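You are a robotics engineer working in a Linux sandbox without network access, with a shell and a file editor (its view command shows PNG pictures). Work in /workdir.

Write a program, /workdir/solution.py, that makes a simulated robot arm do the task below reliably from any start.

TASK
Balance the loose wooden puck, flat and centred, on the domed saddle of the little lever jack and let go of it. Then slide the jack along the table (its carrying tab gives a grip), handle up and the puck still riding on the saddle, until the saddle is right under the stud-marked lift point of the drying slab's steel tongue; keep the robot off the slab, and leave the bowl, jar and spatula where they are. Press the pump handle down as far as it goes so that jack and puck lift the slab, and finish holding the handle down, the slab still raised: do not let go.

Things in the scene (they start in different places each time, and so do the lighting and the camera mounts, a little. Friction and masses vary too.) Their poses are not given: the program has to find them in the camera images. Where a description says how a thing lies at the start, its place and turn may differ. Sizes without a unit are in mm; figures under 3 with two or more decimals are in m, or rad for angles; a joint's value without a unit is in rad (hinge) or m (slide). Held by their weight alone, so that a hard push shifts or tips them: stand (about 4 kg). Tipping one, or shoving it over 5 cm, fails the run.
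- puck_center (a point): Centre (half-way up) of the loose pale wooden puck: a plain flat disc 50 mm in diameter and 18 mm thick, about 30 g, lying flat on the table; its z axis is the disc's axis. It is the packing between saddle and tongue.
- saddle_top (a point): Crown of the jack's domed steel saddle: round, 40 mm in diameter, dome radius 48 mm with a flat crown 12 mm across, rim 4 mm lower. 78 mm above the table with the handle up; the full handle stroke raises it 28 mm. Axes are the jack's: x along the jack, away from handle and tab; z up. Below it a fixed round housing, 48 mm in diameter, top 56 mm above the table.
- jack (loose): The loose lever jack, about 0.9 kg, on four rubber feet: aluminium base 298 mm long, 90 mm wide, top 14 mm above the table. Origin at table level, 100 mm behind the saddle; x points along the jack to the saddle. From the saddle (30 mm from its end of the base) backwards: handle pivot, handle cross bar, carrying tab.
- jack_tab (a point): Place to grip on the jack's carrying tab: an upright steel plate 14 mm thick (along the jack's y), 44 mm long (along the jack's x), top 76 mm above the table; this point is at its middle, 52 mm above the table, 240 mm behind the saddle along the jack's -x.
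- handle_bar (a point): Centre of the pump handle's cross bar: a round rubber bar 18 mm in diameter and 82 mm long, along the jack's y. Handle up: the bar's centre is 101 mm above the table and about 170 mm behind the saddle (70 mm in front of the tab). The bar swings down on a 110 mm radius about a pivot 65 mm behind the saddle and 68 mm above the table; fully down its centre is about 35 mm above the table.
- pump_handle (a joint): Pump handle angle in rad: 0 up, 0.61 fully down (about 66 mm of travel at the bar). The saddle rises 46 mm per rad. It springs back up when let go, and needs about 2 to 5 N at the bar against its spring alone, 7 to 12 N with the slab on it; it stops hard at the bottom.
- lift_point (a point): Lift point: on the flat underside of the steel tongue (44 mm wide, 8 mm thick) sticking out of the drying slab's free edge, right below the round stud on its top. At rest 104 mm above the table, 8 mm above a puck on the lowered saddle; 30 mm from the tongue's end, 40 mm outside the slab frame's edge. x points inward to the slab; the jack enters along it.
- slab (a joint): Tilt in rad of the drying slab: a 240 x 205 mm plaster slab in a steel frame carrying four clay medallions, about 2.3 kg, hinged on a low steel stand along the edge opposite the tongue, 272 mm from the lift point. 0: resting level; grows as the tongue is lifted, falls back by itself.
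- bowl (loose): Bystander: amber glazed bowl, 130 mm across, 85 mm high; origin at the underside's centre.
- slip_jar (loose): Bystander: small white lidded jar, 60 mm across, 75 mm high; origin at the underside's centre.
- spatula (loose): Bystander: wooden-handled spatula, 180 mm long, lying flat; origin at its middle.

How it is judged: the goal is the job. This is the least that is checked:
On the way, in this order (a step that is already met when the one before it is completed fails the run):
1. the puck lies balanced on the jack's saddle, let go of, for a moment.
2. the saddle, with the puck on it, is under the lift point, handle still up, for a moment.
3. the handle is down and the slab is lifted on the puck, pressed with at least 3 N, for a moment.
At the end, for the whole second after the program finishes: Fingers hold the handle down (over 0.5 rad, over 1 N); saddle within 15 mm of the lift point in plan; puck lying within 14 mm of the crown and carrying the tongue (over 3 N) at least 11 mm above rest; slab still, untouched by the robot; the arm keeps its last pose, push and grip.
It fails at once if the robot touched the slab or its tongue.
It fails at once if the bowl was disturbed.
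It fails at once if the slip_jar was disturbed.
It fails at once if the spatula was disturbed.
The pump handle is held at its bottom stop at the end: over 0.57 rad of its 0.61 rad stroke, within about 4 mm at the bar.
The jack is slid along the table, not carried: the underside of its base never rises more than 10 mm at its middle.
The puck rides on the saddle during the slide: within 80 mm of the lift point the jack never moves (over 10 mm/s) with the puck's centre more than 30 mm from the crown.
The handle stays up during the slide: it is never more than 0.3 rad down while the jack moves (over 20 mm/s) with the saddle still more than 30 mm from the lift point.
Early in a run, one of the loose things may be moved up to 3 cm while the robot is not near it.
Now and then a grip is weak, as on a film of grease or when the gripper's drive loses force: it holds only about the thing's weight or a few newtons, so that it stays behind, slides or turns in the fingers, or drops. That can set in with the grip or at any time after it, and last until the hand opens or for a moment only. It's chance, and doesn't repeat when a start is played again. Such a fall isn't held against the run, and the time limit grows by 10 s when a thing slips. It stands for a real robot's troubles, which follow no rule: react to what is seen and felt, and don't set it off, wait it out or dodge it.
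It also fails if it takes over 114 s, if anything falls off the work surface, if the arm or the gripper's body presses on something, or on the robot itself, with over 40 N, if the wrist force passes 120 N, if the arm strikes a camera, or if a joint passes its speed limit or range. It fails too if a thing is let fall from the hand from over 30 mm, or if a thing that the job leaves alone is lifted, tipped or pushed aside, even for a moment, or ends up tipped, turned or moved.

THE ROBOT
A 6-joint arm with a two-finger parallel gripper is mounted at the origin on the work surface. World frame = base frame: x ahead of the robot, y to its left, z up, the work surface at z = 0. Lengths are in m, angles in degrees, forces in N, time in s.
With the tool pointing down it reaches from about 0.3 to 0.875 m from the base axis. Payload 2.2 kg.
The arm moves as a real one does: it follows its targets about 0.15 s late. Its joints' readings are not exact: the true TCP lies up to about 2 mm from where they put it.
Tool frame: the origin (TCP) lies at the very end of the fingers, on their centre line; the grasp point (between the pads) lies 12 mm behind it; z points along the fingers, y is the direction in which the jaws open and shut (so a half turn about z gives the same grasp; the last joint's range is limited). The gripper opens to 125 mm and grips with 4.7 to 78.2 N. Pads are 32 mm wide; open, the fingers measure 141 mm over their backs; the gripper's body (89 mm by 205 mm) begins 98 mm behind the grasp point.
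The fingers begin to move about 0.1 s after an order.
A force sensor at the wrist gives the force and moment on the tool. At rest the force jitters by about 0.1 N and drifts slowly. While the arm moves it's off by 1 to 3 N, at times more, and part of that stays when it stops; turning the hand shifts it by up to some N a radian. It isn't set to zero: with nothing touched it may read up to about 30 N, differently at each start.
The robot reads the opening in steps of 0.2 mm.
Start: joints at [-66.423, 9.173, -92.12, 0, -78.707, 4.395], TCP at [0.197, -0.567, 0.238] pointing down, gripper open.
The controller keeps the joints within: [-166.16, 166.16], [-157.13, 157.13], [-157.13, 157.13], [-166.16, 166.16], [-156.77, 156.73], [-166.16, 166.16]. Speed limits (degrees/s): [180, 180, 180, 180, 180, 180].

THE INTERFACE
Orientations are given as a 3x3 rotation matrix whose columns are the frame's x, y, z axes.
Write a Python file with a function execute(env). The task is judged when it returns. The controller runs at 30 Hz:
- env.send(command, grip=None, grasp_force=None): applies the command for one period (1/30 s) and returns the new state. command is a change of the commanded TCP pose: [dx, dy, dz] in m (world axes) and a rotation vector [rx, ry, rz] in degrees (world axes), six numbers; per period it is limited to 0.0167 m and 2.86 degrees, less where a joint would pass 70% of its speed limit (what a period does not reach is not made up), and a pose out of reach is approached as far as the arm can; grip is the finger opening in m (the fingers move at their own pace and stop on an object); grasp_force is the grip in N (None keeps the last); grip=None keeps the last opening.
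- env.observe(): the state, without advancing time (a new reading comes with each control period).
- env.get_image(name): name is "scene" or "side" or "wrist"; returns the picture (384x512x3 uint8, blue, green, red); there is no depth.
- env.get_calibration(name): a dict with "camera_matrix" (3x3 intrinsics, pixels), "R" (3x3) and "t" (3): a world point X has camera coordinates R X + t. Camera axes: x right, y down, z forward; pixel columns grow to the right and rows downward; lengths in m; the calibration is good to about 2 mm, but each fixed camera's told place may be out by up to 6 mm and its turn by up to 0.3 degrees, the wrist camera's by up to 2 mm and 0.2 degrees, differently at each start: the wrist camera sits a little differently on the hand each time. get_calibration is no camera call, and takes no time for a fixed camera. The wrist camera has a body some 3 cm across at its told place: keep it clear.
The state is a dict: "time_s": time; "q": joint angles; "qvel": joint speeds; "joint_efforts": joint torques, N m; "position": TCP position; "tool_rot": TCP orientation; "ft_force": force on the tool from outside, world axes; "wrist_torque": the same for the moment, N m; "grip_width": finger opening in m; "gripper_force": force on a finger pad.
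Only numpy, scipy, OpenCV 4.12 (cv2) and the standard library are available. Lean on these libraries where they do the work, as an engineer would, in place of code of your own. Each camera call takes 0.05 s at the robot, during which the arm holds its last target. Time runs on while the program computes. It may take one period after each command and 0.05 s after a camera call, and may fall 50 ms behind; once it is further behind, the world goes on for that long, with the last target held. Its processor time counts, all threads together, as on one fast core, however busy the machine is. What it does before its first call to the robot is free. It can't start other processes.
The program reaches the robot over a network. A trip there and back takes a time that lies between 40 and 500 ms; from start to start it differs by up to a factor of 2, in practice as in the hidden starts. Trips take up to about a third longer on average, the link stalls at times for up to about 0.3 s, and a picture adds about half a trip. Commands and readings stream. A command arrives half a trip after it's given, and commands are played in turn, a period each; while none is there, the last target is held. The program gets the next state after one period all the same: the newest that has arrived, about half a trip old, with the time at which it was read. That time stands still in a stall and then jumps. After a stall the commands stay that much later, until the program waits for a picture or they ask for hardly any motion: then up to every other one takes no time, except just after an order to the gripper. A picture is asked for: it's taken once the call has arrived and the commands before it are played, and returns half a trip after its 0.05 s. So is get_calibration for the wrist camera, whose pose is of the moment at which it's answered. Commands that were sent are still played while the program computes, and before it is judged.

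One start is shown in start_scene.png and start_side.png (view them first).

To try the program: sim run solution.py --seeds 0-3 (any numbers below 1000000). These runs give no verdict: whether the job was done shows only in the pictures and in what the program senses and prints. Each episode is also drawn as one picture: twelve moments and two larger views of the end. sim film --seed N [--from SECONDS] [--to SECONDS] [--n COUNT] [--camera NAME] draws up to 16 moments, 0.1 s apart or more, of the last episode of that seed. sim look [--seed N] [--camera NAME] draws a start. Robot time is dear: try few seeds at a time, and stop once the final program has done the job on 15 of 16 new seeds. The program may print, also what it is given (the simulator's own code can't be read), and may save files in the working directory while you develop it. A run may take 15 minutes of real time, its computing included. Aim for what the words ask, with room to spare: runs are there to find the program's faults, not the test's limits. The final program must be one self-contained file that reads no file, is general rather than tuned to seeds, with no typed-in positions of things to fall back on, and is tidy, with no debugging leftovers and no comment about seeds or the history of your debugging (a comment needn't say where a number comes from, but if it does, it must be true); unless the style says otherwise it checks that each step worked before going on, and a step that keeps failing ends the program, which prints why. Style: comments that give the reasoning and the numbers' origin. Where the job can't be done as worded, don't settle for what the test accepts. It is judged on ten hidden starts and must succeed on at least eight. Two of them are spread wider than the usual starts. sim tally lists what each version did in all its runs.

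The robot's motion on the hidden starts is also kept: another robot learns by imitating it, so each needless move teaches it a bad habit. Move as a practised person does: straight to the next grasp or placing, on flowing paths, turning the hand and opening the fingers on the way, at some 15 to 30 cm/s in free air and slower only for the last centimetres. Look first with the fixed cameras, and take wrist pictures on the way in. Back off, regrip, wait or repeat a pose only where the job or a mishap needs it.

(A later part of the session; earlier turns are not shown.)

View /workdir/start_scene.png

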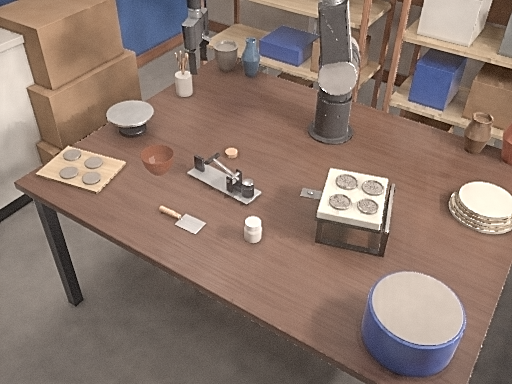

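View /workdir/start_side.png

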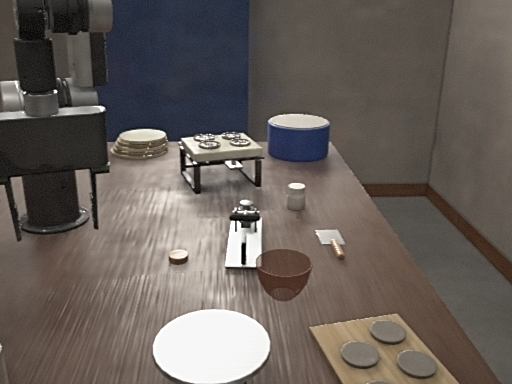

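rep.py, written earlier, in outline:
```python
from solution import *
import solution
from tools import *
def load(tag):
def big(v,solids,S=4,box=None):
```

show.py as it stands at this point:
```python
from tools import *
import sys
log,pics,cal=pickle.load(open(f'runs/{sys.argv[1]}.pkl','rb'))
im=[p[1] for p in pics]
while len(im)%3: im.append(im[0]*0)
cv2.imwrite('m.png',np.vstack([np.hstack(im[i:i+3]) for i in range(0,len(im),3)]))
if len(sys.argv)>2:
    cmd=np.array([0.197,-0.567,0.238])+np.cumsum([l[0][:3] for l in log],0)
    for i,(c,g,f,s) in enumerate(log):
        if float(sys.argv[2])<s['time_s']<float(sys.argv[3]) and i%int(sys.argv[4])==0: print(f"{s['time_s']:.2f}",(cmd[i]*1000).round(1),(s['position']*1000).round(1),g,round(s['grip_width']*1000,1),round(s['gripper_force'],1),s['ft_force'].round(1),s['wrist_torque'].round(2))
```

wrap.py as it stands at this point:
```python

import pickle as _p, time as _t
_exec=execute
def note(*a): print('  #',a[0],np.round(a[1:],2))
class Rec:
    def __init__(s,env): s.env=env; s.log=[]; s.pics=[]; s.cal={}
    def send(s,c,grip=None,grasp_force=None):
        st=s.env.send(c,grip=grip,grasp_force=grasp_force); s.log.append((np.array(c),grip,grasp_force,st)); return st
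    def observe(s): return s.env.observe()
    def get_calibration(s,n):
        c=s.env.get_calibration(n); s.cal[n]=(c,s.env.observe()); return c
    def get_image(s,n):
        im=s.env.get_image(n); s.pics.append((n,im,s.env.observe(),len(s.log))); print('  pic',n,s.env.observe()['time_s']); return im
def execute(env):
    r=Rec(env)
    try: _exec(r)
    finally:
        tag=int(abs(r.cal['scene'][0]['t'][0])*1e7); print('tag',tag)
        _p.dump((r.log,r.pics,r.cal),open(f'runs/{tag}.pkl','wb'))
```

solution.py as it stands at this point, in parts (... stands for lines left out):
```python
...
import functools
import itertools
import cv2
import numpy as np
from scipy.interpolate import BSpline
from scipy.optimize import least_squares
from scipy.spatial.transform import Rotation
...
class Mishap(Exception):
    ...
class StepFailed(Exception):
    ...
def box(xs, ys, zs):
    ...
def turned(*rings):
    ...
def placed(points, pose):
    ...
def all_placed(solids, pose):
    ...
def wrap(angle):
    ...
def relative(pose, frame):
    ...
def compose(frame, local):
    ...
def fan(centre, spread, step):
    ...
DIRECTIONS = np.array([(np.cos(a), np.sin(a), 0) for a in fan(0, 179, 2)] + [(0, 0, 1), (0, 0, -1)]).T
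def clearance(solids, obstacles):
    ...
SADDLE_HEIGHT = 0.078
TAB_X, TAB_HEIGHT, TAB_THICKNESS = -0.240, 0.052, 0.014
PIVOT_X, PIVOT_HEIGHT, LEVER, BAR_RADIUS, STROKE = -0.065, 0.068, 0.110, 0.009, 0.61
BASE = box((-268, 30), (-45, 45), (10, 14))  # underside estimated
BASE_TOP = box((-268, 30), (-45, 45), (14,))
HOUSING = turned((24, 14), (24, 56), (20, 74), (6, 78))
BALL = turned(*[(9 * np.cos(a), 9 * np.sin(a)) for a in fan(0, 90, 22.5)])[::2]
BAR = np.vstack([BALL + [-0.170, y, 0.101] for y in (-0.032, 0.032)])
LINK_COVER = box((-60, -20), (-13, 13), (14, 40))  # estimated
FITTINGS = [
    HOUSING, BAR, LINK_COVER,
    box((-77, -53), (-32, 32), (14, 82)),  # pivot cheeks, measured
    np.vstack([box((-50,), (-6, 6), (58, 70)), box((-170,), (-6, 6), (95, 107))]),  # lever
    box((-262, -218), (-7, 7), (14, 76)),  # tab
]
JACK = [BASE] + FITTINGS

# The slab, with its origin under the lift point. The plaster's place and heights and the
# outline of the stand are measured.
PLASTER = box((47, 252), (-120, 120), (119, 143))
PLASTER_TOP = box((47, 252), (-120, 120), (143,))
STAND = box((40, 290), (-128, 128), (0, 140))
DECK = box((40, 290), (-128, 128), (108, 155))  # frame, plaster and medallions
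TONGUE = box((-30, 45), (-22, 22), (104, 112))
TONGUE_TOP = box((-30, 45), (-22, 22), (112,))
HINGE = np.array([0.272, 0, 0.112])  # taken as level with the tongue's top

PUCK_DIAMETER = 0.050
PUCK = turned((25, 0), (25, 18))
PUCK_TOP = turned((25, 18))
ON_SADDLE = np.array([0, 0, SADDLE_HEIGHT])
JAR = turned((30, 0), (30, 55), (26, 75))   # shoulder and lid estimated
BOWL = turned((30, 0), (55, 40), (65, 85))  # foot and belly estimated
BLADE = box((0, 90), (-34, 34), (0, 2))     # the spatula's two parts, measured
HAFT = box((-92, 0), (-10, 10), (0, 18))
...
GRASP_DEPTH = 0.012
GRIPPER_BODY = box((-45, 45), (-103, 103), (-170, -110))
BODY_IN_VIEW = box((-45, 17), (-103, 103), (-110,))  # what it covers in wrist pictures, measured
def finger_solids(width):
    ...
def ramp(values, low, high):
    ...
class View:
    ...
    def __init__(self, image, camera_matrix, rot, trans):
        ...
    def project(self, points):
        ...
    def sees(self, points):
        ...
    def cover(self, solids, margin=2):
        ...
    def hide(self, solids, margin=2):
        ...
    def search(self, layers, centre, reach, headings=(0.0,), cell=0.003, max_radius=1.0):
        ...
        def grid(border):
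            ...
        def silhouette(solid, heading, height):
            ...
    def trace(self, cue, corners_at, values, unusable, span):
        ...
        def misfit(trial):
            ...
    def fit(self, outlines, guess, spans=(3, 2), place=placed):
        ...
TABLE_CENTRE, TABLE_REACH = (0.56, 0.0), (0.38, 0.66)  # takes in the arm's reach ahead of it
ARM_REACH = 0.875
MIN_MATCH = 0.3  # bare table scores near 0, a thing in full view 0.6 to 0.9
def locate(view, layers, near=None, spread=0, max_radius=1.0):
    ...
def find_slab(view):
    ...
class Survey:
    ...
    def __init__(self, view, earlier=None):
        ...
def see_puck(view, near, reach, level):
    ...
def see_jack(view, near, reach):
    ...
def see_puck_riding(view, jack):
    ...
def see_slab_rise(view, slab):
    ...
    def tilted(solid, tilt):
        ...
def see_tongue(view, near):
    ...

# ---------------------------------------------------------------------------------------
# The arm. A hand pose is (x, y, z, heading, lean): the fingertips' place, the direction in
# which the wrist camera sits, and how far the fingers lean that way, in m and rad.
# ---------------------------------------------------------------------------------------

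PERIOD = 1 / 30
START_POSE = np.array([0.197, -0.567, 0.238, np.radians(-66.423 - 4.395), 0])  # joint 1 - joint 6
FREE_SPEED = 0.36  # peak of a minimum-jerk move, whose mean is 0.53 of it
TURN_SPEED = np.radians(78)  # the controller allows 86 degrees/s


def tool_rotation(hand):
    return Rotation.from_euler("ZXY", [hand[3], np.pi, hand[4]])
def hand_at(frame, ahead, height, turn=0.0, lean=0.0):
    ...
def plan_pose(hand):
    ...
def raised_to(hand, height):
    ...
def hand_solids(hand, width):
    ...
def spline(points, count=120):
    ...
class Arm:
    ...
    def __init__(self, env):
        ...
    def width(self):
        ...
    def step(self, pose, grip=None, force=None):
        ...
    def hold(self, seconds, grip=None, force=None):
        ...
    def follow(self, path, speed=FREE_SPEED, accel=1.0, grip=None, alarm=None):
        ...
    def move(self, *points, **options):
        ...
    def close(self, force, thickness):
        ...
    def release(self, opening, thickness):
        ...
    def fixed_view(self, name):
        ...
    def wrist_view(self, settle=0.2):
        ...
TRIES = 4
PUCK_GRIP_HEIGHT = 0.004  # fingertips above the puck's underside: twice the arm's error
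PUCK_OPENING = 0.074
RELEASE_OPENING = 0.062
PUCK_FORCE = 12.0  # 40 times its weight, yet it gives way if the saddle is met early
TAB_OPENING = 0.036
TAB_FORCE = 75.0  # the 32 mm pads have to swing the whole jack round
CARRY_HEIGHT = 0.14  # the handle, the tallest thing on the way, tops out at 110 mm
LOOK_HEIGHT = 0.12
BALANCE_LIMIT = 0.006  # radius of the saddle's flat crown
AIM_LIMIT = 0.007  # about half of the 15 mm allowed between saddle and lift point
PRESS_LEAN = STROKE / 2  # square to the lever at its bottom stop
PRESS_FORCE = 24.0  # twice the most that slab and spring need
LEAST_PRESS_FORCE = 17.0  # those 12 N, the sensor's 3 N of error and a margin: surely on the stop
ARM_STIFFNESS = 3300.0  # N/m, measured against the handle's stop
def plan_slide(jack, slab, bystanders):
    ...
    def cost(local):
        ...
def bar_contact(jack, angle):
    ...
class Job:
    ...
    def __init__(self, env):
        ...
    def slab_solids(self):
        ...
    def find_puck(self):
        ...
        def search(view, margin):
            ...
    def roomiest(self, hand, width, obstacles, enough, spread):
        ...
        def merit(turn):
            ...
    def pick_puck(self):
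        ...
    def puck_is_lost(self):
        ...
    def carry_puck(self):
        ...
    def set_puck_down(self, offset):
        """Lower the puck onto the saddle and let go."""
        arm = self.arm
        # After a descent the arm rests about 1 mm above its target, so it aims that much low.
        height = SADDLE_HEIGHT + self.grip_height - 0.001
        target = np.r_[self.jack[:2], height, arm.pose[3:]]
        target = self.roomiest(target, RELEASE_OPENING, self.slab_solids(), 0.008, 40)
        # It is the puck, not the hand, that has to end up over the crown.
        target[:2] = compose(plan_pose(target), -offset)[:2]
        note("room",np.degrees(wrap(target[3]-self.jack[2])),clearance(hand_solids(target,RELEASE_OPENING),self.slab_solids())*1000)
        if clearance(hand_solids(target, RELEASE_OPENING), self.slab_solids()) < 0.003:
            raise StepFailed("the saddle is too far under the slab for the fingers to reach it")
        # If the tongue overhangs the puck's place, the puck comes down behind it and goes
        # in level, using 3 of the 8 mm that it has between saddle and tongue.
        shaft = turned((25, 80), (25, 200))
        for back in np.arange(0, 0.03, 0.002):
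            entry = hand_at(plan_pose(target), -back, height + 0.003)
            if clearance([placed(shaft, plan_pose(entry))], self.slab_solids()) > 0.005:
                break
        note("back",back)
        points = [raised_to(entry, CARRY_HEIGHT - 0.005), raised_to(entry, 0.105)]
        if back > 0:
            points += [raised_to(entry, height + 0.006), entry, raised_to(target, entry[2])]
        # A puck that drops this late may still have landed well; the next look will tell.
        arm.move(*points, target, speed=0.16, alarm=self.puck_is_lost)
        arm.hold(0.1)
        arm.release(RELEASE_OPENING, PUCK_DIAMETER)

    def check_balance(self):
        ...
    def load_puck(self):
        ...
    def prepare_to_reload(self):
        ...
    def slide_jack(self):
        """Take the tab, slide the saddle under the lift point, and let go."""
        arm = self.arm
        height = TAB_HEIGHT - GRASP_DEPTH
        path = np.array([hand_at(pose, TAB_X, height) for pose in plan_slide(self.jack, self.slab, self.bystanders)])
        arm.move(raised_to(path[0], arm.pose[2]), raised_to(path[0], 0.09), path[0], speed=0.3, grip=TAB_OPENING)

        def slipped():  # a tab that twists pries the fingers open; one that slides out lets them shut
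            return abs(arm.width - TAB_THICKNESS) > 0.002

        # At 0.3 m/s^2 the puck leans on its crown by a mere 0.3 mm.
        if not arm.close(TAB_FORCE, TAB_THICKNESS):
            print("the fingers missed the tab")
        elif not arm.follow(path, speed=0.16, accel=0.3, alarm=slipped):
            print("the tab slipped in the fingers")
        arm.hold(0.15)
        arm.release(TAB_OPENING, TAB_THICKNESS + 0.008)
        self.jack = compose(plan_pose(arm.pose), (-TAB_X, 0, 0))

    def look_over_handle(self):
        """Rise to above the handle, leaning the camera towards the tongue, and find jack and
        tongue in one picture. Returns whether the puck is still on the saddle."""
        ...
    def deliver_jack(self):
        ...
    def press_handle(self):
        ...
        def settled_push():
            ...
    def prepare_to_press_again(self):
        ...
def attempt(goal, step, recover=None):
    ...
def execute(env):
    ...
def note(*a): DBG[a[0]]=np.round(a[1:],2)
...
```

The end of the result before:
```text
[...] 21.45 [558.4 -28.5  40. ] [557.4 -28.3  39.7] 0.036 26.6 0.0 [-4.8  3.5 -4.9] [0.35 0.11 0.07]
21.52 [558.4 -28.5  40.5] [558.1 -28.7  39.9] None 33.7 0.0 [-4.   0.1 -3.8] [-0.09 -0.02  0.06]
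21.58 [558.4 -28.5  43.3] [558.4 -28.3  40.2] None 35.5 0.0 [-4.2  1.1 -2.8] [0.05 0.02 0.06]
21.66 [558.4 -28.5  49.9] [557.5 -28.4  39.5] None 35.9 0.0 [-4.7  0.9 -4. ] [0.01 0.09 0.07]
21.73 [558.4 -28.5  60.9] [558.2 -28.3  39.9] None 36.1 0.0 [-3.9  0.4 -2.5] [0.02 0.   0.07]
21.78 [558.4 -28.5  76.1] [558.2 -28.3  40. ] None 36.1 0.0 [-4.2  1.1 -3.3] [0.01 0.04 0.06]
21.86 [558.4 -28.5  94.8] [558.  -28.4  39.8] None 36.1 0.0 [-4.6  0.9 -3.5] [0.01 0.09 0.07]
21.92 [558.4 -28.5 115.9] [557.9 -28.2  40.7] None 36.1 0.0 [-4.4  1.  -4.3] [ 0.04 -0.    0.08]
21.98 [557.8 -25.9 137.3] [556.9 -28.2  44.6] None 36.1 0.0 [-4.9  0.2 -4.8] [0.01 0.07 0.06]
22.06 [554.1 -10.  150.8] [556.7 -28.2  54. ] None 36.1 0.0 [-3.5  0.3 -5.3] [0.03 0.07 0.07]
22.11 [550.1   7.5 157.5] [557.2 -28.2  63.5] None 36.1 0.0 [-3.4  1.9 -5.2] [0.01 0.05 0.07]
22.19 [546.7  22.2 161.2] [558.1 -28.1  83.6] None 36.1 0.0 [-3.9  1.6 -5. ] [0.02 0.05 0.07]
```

```bash
cd /workdir; cat > cal2.py <<'E'
from rep import *
log,pics=pickle.load(open('data/p1.pkl','rb'))
M=[]
Vs=[]
for i in (4,5,6):
    im,c,st=pics[i]; v=View(im,c['camera_matrix'],c['R'],c['t']); v.im=im
    v.hide([x@st['tool_rot'].T+st['position'] for x in finger_solids(st['grip_width'])+[BODY_IN_VIEW]],3); Vs.append(v)
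# per-view pose free; shared: x0, top z, half width, length
q=np.r_[[.5828,.1147,np.radians(80.56)]*3,47,143,120]
for span in (4,3,2,2):
    F=[]
    for k,v in enumerate(Vs):
        P=lambda q,k=k:q[3*k:3*k+3]
        F.append(v.trace(v.light_edge,lambda q,P=P:placed(box((q[9],q[9]+205),(-q[11],q[11]),(q[10],)),P(q)),q,v.hidden,span)[0])
        F+=3*[v.trace(v.light_edge,lambda q,P=P:placed(TONGUE_TOP,P(q)),q,v.hidden|v.cover([placed(DECK,P(q))]),span)[0]]
    r=least_squares(lambda q:np.concatenate([f(q) for f in F]+[[(q[11]-120)*WT]]) if (WT:=0.0)==0 else 0,q,loss='cauchy',f_scale=.5,x_scale='jac'); q=r.x; print(q,np.median(abs(r.fun)))
cv2.imwrite('m.png',np.vstack([big(v,all_placed([TONGUE_TOP,box((q[9],q[9]+205),(-q[11],q[11]),(q[10],))],q[3*k:3*k+3]),3,(0,260,0,512)) for k,v in enumerate(Vs)][::2]))
# tongue against plaster in the scene pictures
import glob
E=[]
for f in sorted(glob.glob('data/s_*.pkl')):
    d=pickle.load(open(f,'rb')); im,c=d['scene']; v=View(im,c['camera_matrix'],c['R'],c['t']); s=Survey(v); v.hidden*=0
    p,sh=v.fit([(v.metal_edge,TONGUE,[placed(DECK,s.slab)]+all_placed(JACK,s.jack))],s.slab,(2,2),place=lambda P,q:placed(P,(*q[:2],s.slab[2])))
    if sh>.8:E.append(relative(p,s.slab)[:2]*1000)
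print(np.round(E,1).T,np.median(E,0))
E
python3 cal2.py
```

```text
[  0.5832   0.1134   1.3892   0.584    0.1128   1.3975   0.5799   0.1135   1.3912  48.614  144.2582 118.858 ] 0.2623470524460201
[  0.5831   0.1134   1.3921   0.584    0.1127   1.3892   0.5798   0.1135   1.3912  48.5672 144.2786 119.5902] 0.2670405661193472
[  0.5831   0.1134   1.3921   0.584    0.1127   1.3879   0.5797   0.1135   1.3911  48.5596 144.2992 119.639 ] 0.25006481369255573
[  0.5831   0.1134   1.3924   0.584    0.1127   1.3878   0.5797   0.1135   1.3904  48.608  144.2151 119.666 ] 0.2541343297245664
[[2.9 0.7 0.9 2.5 1.7 3.  1.8 1.6 2.5 1.2 0.6]
 [2.8 1.  5.3 0.9 2.  1.3 0.  0.8 1.1 1.7 2.9]] [1.6732 1.3233]
```

```bash
cd /workdir; python3 - <<'E'
s=open('solution.py').read()
s=s.replace("box((47, 252), (-120, 120), (119, 143))","box((46, 251), (-120, 120), (120, 144))").replace("box((47, 252), (-120, 120), (143,))","box((46, 251), (-120, 120), (144,))")
s=s.replace("START_POSE = np.array([0.197, -0.567, 0.238, np.radians(-66.423 - 4.395), 0])  # joint 1 - joint 6",
"""# The commanded pose at the start, which the first readings miss by 10 mm as the arm sags.
# The place is the task's, with a last digit from where the arm later settles; the heading
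# is joint 1 less joint 6.
START_POSE = np.array([0.1972, -0.5667, 0.2385, np.radians(-66.423 - 4.395), 0])""")
s=s.replace('''        # At 0.3 m/s^2 the puck leans on its crown by a mere 0.3 mm.
        if not arm.close(TAB_FORCE, TAB_THICKNESS):
            print("the fingers missed the tab")
        elif not arm.follow(path, speed=0.16, accel=0.3, alarm=slipped):
            print("the tab slipped in the fingers")
        arm.hold(0.15)
''','''        if arm.close(TAB_FORCE, TAB_THICKNESS):
            # Sliding at the height at which the fingers really closed neither lifts the jack
            # nor presses it down; 2 mm lower would double the load on its feet.
            path[:, 2] = arm.state["position"][2] - 0.0002
            arm.step(path[0])
            # 0.3 m/s^2 shifts the puck's weight on the crown by a mere 0.3 mm.
            if not arm.follow(path, speed=0.16, accel=0.3, alarm=slipped):
                print("the tab slipped in the fingers")
            arm.hold(0.2)
        else:
            print("the fingers missed the tab")
''')
s=s.replace("height = SADDLE_HEIGHT + self.grip_height - 0.001","height = SADDLE_HEIGHT + self.grip_height - 0.0005").replace("rests about 1 mm above its target, so it aims that much low","rests a little above its target, so it aims 0.5 mm low")
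open('solution.py','w').write(s)
E
sed -i "s/print('  #',a\[0\],np.round(a\[1:\],2))/print('  #',a[0],' '.join(f'{x:.2f}' for x in a[1:]))/" wrap.py
cat > dev.sh <<'E'
cat solution.py wrap.py $2 > dev.py; sim run dev.py --seeds $1 | sed 's/^ *//' | awk '/^(#|pic)/{printf "%s | ",$0;next}{print "\n"$0}' | grep -v -e '^$' -e printed -e drawn
E
bash dev.sh 254,190,134,119
```

```text
seed 254: ran (23.46 s, 0.36 s of it while the program computed)
peaks (forces smoothed over 0.04 s; joint_speed as a share of its limit): {'wrist_N': 36.35, 'joint_speed': 0.5}
pic scene 0.5667 | # slab 0.77 2.01 0.93 | # jack 0.54 1.00 | # spatula 0.73 | # jar 0.90 | # bowl 0.82 | # findpuck 0.79 | pic wrist 3.95 | # puck 0.93 0.95 -0.70 -0.68 | pic scene 8.3333 | pic wrist 8.7667 | # puck 0.63 0.48 0.38 0.10 | # jack 0.55 1.00 | # spatula 0.73 | # jar 0.90 | # bowl 0.69 | # wjack 0.52 0.88 -0.72 0.09 | # tongue 0.81 2.59 1.96 -0.23 | # drift -3.72 -11.91 -0.00 -0.42 1.86 1.04 | # room -69.48 10.26 | # back 0.02 | pic wrist 13.3417 | # puck 0.82 0.87 1.08 0.72 | # wjack 0.40 0.97 1.59 0.00 | # balance -2.92 1.59 | pic wrist 19.4833 | # slide_plan -0.00 0.00 0.00 | # tongue 0.95 0.66 -0.64 0.02 | # wjack 0.37 0.85 0.62 0.86 | # slide_err 1.65 -0.70 0.15 | # FINAL 0.99 -0.06 0.15 | # riding 152.00 0.58 | # push0 35.30 | # push 35.30 -3.13 | pic scene 22.025 | 
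holding the handle down with 35 N, slab raised by 20 mm
tag 2947330
seed 190: ran (24.83 s, 0.32 s of it while the program computed)
peaks (forces smoothed over 0.04 s; joint_speed as a share of its limit): {'wrist_N': 30.99, 'joint_speed': 0.33}
pic scene 0.5417 | # slab 0.90 2.22 0.78 | # jack 0.81 1.00 | # spatula 0.77 | # jar 0.85 | # bowl 0.80 | # findpuck 0.83 | pic wrist 3.6083 | # puck 0.91 1.00 -0.74 -0.70 | pic scene 8.9833 | pic wrist 9.375 | # puck 0.65 0.62 0.44 0.16 | # jack 0.77 1.00 | # spatula 0.74 | # jar 0.86 | # bowl 0.83 | # wjack 0.23 0.85 -0.14 0.55 | # tongue 0.80 -0.66 3.15 0.13 | # drift 8.86 0.55 0.00 0.32 2.01 1.75 | # room -0.24 35.41 | # back 0.00 | pic wrist 13.1 | # puck 0.94 0.63 -0.57 0.87 | # wjack 0.41 0.92 -0.16 1.67 | # balance -1.65 -1.74 | pic wrist 20.8667 | # slide_plan -0.00 -0.00 0.00 | # tongue 0.87 -0.07 0.26 0.24 | # wjack 0.41 0.90 0.52 -0.23 | # slide_err 1.73 1.67 0.07 | # FINAL 1.80 1.41 0.07 | # riding 168.00 0.39 | # push0 29.85 | # push 29.85 -2.69 | pic scene 23.4167 | 
holding the handle down with 30 N, slab raised by 22 mm
tag 3273827
seed 134: ran (10.71 s, 0.19 s of it while the program computed)
peaks (forces smoothed over 0.04 s; joint_speed as a share of its limit): {'wrist_N': 5.13, 'joint_speed': 0.32}
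pic scene 0.425 | # slab 0.89 2.53 1.18 | # jack 0.78 1.00 | # spatula 0.73 | # jar 0.90 | # bowl 0.76 | pic side 0.8583 | # findpuck 0.58 | pic wrist 4.2333 | # puck 0.94 0.79 -0.27 -0.77 | pic scene 8.9083 | pic wrist 9.225 | # puck 0.66 0.48 2.08 0.29 | # jack 0.75 1.00 | # spatula 0.72 | # jar 0.90 | # bowl 0.77 | # wjack 0.18 0.15 1.15 -4.10 | 
stopped: lost sight of the jack
tag 2653651
seed 119: ran (18.18 s, 0.38 s of it while the program computed)
peaks (forces smoothed over 0.04 s; joint_speed as a share of its limit): {'wrist_N': 7.16, 'joint_speed': 0.3}
pic scene 0.4083 | # slab 0.78 2.12 0.98 | # jack 0.77 0.97 | # spatula 0.75 | # jar 0.72 | # bowl 0.81 | # findpuck 0.79 | pic wrist 2.8917 | # puck 0.93 0.93 0.59 0.53 | pic scene 7.15 | pic wrist 7.45 | # puck 0.63 0.43 0.03 0.51 | # jack 0.76 0.95 | # spatula 0.73 | # jar 0.80 | # bowl 0.76 | # wjack 0.20 0.99 0.12 0.03 | # drift 12.12 3.03 0.00 0.15 2.47 0.46 | # room -0.30 80.51 | # back 0.00 | pic wrist 10.825 | # puck 0.96 0.73 -0.46 0.41 | # wjack 0.41 0.93 -0.22 1.45 | # balance -1.68 -2.11 | pic wrist 16.725 | # slide_plan -0.00 0.00 0.00 | # tongue 0.91 -0.02 0.45 -0.26 | # wjack 0.41 0.84 -0.33 -1.37 | # slide_err -14.09 -1.09 -0.09 | # FINAL -14.07 -1.54 -0.09 | # riding 706.00 0.00 | 
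stopped: the puck fell off at the tongue, where the jack may not move without it
tag 3341216
4 run
```

```bash
cd /workdir; python3 -c "
from rep import *
a=[v.im for v in load(2653651) if v.name=='wrist']; b=[v.im for v in load(3341216) if v.name=='wrist']; c=[v.im for v in load(2947330) if v.name=='wrist']
cv2.imwrite('m.png',np.vstack([np.hstack([a[0],a[1],load(3341216)[2].im]),np.hstack(b[1:4]),np.hstack(c[1:4])]))
"; python3 show.py 3341216 12 16.2 2 >o.txt; cat o.txt;  python3 -c "
from rep import *
a=[v.im for v in load(2653651) if v.name=='wrist']; b=[v.im for v in load(3341216) if v.name=='wrist']; c=[v.im for v in load(2947330) if v.name=='wrist']
cv2.imwrite('m2.png',np.vstack([np.hstack([a[0],a[1],load(3341216)[2].im]),np.hstack(b[1:4]),np.hstack(c[1:4])]))
"; sim film --seed 119 --from 12.5 --to 16.2 --n 16 --camera side
```

View /workdir/m2.png

```text
12.03 [ 587.2 -315.3   51.9] [ 588.9 -314.3  120.8] 0.036 36.1 0.0 [-11.4   1.4  -1.7] [-0.26 -0.19 -0.17]
12.08 [ 587.2 -315.3   45.4] [ 588.1 -316.   106. ] 0.036 36.1 0.0 [-10.5   4.6  -1.5] [-0.06 -0.22 -0.18]
12.16 [ 587.2 -315.3   41.5] [ 586.9 -316.7   87.4] 0.036 36.1 0.0 [-11.7   4.8  -3. ] [-0.04 -0.2  -0.17]
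12.22 [ 587.2 -315.3   39.8] [ 586.4 -316.6   72.9] 0.036 36.1 0.0 [-11.1   4.7  -2.1] [-0.   -0.21 -0.18]
12.28 [ 587.2 -315.3   39.5] [ 586.3 -316.5   62.6] 0.036 36.1 0.0 [-10.2   4.4  -3.1] [ 0.   -0.22 -0.18]
12.36 [ 587.2 -315.3   39.5] [ 586.2 -316.5   52.4] 0.0 36.1 0.0 [-9.9  3.6 -3.1] [-0.01 -0.22 -0.17]
12.43 [ 587.2 -315.3   39.5] [ 586.3 -316.5   46.5] 0.0 36.1 0.0 [-10.3   4.6  -3.6] [-0.02 -0.2  -0.18]
12.49 [ 587.2 -315.3   39.5] [ 586.6 -316.5   43.2] 0.0 36.1 0.0 [-10.1   4.7  -2.7] [ 0.01 -0.22 -0.17]
12.55 [ 587.2 -315.3   39.5] [ 586.9 -316.6   42. ] 0.0 36.1 0.0 [-10.5   4.3  -1.9] [-0.03 -0.21 -0.16]
12.61 [ 587.2 -315.3   39.5] [ 587.4 -316.4   41.6] 0.0 36.1 0.0 [-10.8   4.1  -2.3] [-0.   -0.21 -0.17]
12.68 [ 587.2 -315.3   39.5] [ 587.9 -316.2   41.6] 0.0 26.6 0.0 [-10.2   4.1  -1.6] [-0.01 -0.22 -0.18]
12.75 [ 587.2 -315.3   39.5] [ 587.2 -315.9   41.5] 0.0 13.8 75.0 [-13.8   4.7  -0.4] [-0.01  0.44  0.06]
12.82 [ 587.2 -315.3   40.8] [ 587.3 -315.9   41.4] None 13.8 75.0 [-13.1   4.1   2.7] [-0.04  0.39  0.07]
12.89 [ 587.2 -315.    40.8] [ 587.3 -315.8   41.5] None 13.8 75.0 [-13.    3.8   3.4] [-0.06  0.42  0.11]
12.96 [ 587.2 -314.2   40.8] [ 587.3 -315.8   41.3] None 13.8 34.5 [-12.9   4.1   1.9] [-0.07  0.39  0.18]
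13.02 [ 587.2 -312.5   40.8] [ 587.4 -315.2   40.4] None 14.0 22.4 [-11.4   4.1  -0.5] [-0.07  0.07  0.17]
13.08 [ 587.2 -309.7   40.8] [ 587.5 -315.    40.2] None 14.0 21.6 [-11.2   3.4  -2.1] [-0.23 -0.06  0.18]
13.16 [ 587.1 -305.8   40.8] [ 587.5 -315.    40.2] None 14.0 21.6 [-11.3   3.   -2.2] [-0.3   0.    0.21]
13.22 [ 587.  -300.6   40.8] [ 587.5 -314.9   40.2] None 14.0 21.6 [-11.3   2.2  -1.8] [-0.48  0.03  0.2 ]
13.28 [ 586.9 -294.2   40.8] [ 587.6 -314.3   40.2] None 14.0 21.6 [-11.    1.7  -2.1] [-0.57 -0.21  0.2 ]
13.34 [ 586.8 -286.7   40.8] [ 587.6 -312.6   40.3] None 14.0 21.6 [-9.8  1.9 -2.1] [-0.55 -0.3   0.15]
13.41 [ 586.7 -278.2   40.8] [ 587.8 -309.9   40.6] None 14.0 21.6 [-9.3  2.  -2.3] [-0.57 -0.51 -0.03]
13.49 [ 586.6 -268.8   40.8] [ 588.7 -305.1   41.3] None 14.0 21.6 [-7.9  1.6 -2.3] [-0.64 -0.81 -0.2 ]
13.55 [ 586.4 -258.8   40.8] [ 589.5 -300.6   41.8] None 14.0 21.6 [-6.5  1.3 -3. ] [-0.7  -1.15 -0.35]
13.62 [ 586.4 -248.4   40.8] [ 587.8 -294.    41.8] None 13.8 75.0 [-11.5   0.3   3.2] [-1.08 -0.67 -0.6 ]
13.69 [ 587.1 -237.8   40.8] [ 587.4 -286.6   41.7] None 13.8 75.0 [-9.7 -1.1 -0.2] [-1.23 -0.51 -0.47]
13.75 [ 588.  -227.2   40.8] [ 587.2 -279.    41.7] None 13.8 75.0 [-9.8  0.  -0. ] [-1.13 -0.47 -0.36]
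13.82 [ 589.1 -216.9   40.8] [ 586.9 -269.7   41.7] None 13.8 75.0 [-9.7  0.5 -1.1] [-1.09 -0.48 -0.33]
13.88 [ 590.3 -207.2   40.8] [ 586.7 -259.6   41.7] None 13.8 75.0 [-9.2  0.3 -1. ] [-1.05 -0.43 -0.33]
13.96 [ 591.5 -198.1   40.8] [ 586.9 -247.8   41.7] None 13.8 75.0 [-10.    0.4  -2.9] [-1.08 -0.47 -0.36]
14.01 [ 592.6 -190.    40.8] [ 587.3 -239.7   41.7] None 13.8 75.0 [-10.6   0.2  -2.9] [-1.07 -0.44 -0.33]
14.09 [ 593.6 -182.8   40.8] [ 588.4 -226.1   41.7] None 13.8 75.0 [-10.5   0.1   0.4] [-0.89 -0.39 -0.25]
14.16 [ 594.4 -176.9   40.8] [ 589.6 -215.9   41.7] None 13.8 75.0 [-11.4   1.8  -0.1] [-0.92 -0.35 -0.23]
14.22 [ 595.1 -172.1   40.8] [ 590.7 -207.5   41.7] None 13.8 75.0 [-11.1   1.   -0.3] [-0.98 -0.36 -0.21]
14.29 [ 595.6 -168.6   40.8] [ 592.  -197.6   41.7] None 13.8 75.0 [-11.4   1.2  -0.5] [-1.04 -0.34 -0.21]
14.36 [ 596.  -166.1   40.8] [ 593.1 -189.8   41.7] None 13.8 75.0 [-11.4   0.6  -0.6] [-1.06 -0.33 -0.24]
14.41 [ 596.2 -164.7   40.8] [ 593.8 -184.5   41.7] None 13.8 75.0 [-10.8   0.2   0.3] [-1.09 -0.31 -0.23]
14.49 [ 596.3 -164.1   40.8] [ 594.8 -177.2   41.7] None 13.8 75.0 [-10.4   0.3   1.1] [-1.13 -0.32 -0.2 ]
14.56 [ 596.3 -164.    40.8] [ 595.5 -172.7   41.6] None 13.8 75.0 [-11.   -0.5   0.7] [-1.18 -0.3  -0.18]
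14.62 [ 596.3 -164.    40.8] [ 595.9 -169.6   41.7] None 13.8 75.0 [-11.2  -0.3   1.5] [-1.23 -0.28 -0.17]
14.69 [ 596.3 -164.    40.8] [ 596.2 -167.    41.6] None 13.8 75.0 [-10.9  -1.3   1.7] [-1.3  -0.27 -0.16]
14.76 [ 596.3 -164.    40.8] [ 596.5 -165.8   41.7] None 13.8 75.0 [-11.3  -1.6   2.2] [-1.36 -0.25 -0.15]
14.82 [ 596.3 -164.    40.8] [ 596.5 -165.1   41.7] 0.036 13.8 75.0 [-11.1  -1.8   2.4] [-1.38 -0.25 -0.15]
14.88 [ 596.3 -164.    40.8] [ 596.5 -164.9   41.6] 0.036 13.8 75.0 [-11.3  -1.8   2.5] [-1.39 -0.23 -0.13]
14.96 [ 596.3 -164.    40.8] [ 596.6 -164.9   41.7] 0.036 13.8 75.0 [-11.2  -1.9   2.3] [-1.39 -0.26 -0.11]
15.03 [ 596.3 -164.    40.8] [ 596.5 -164.9   41.7] 0.036 13.8 75.0 [-11.3  -1.8   2.4] [-1.39 -0.25 -0.11]
15.07 [ 596.3 -164.    40.8] [ 596.6 -164.9   41.6] 0.036 13.8 75.0 [-11.4  -1.7   2.4] [-1.39 -0.25 -0.11]
15.16 [ 596.3 -164.    40.8] [ 595.7 -161.6   40.3] 0.036 24.8 0.0 [-10.6   5.6  -2.5] [ 0.19 -0.28 -0.19]
15.22 [ 596.3 -164.    41.2] [ 595.1 -161.4   40. ] None 33.3 0.0 [-11.    4.3  -2.4] [ 0.02 -0.19 -0.18]
15.28 [ 596.3 -164.    44.1] [ 595.6 -161.8   40.4] None 35.3 0.0 [-10.2   3.6  -1.7] [-0.05 -0.24 -0.19]
15.36 [ 596.3 -164.    50.7] [ 595.3 -161.7   40.1] None 35.9 0.0 [-10.5   4.4  -1.8] [ 0.03 -0.2  -0.18]
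15.41 [ 596.3 -164.    61.7] [ 595.1 -162.1   40.1] None 35.9 0.0 [-10.1   3.9  -1.8] [-0.02 -0.21 -0.18]
15.49 [ 596.3 -164.    77. ] [ 595.5 -162.3   40.4] None 36.1 0.0 [-10.    4.3  -1.4] [-0.01 -0.24 -0.18]
15.56 [ 596.3 -164.    95.6] [ 595.1 -162.4   40.9] None 36.1 0.0 [-9.8  4.1 -2. ] [-0.02 -0.26 -0.18]
15.62 [ 596.3 -164.   116.6] [ 593.7 -162.2   43.8] None 36.1 0.0 [-10.3   3.3  -4. ] [-0.01 -0.2  -0.19]
15.68 [ 596.8 -160.7  137.9] [ 593.1 -162.    49.9] None 36.1 0.0 [-10.4   3.7  -3.7] [ 0.01 -0.19 -0.17]
15.76 [ 599.2 -144.2  150.7] [ 594.1 -162.5   63.4] None 36.1 0.0 [-9.8  4.  -3.4] [-0.01 -0.2  -0.18]
15.82 [ 601.8 -126.5  157.2] [ 595.3 -162.7   79.6] None 36.1 0.0 [-10.6   4.8  -1.9] [-0.   -0.25 -0.18]
15.89 [ 604.  -111.8  160.8] [ 595.8 -162.8   98.2] None 36.1 0.0 [-10.6   5.5  -2. ] [-0.   -0.22 -0.2 ]
15.96 [ 605.6 -100.8  162.9] [ 596.6 -160.8  118.5] None 36.1 0.0 [-11.2   3.1   0.2] [-0.16 -0.16 -0.18]
16.02 [606.7 -93.8 163.9] [ 599.8 -151.5  137.4] None 36.1 0.0 [-9.7  3.6  1.6] [-0.06 -0.22 -0.19]
16.09 [607.2 -90.5 164.4] [ 602.6 -138.7  150.5] None 36.1 0.0 [-10.2   1.7   1.2] [-0.13 -0.24 -0.19]
16.16 [607.3 -89.8 164.5] [ 603.9 -125.   157.4] None 36.1 0.0 [-10.1   3.6  -1.3] [-0.19 -0.17 -0.21]
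picture: /workdir/pics/part_0_119.png
```

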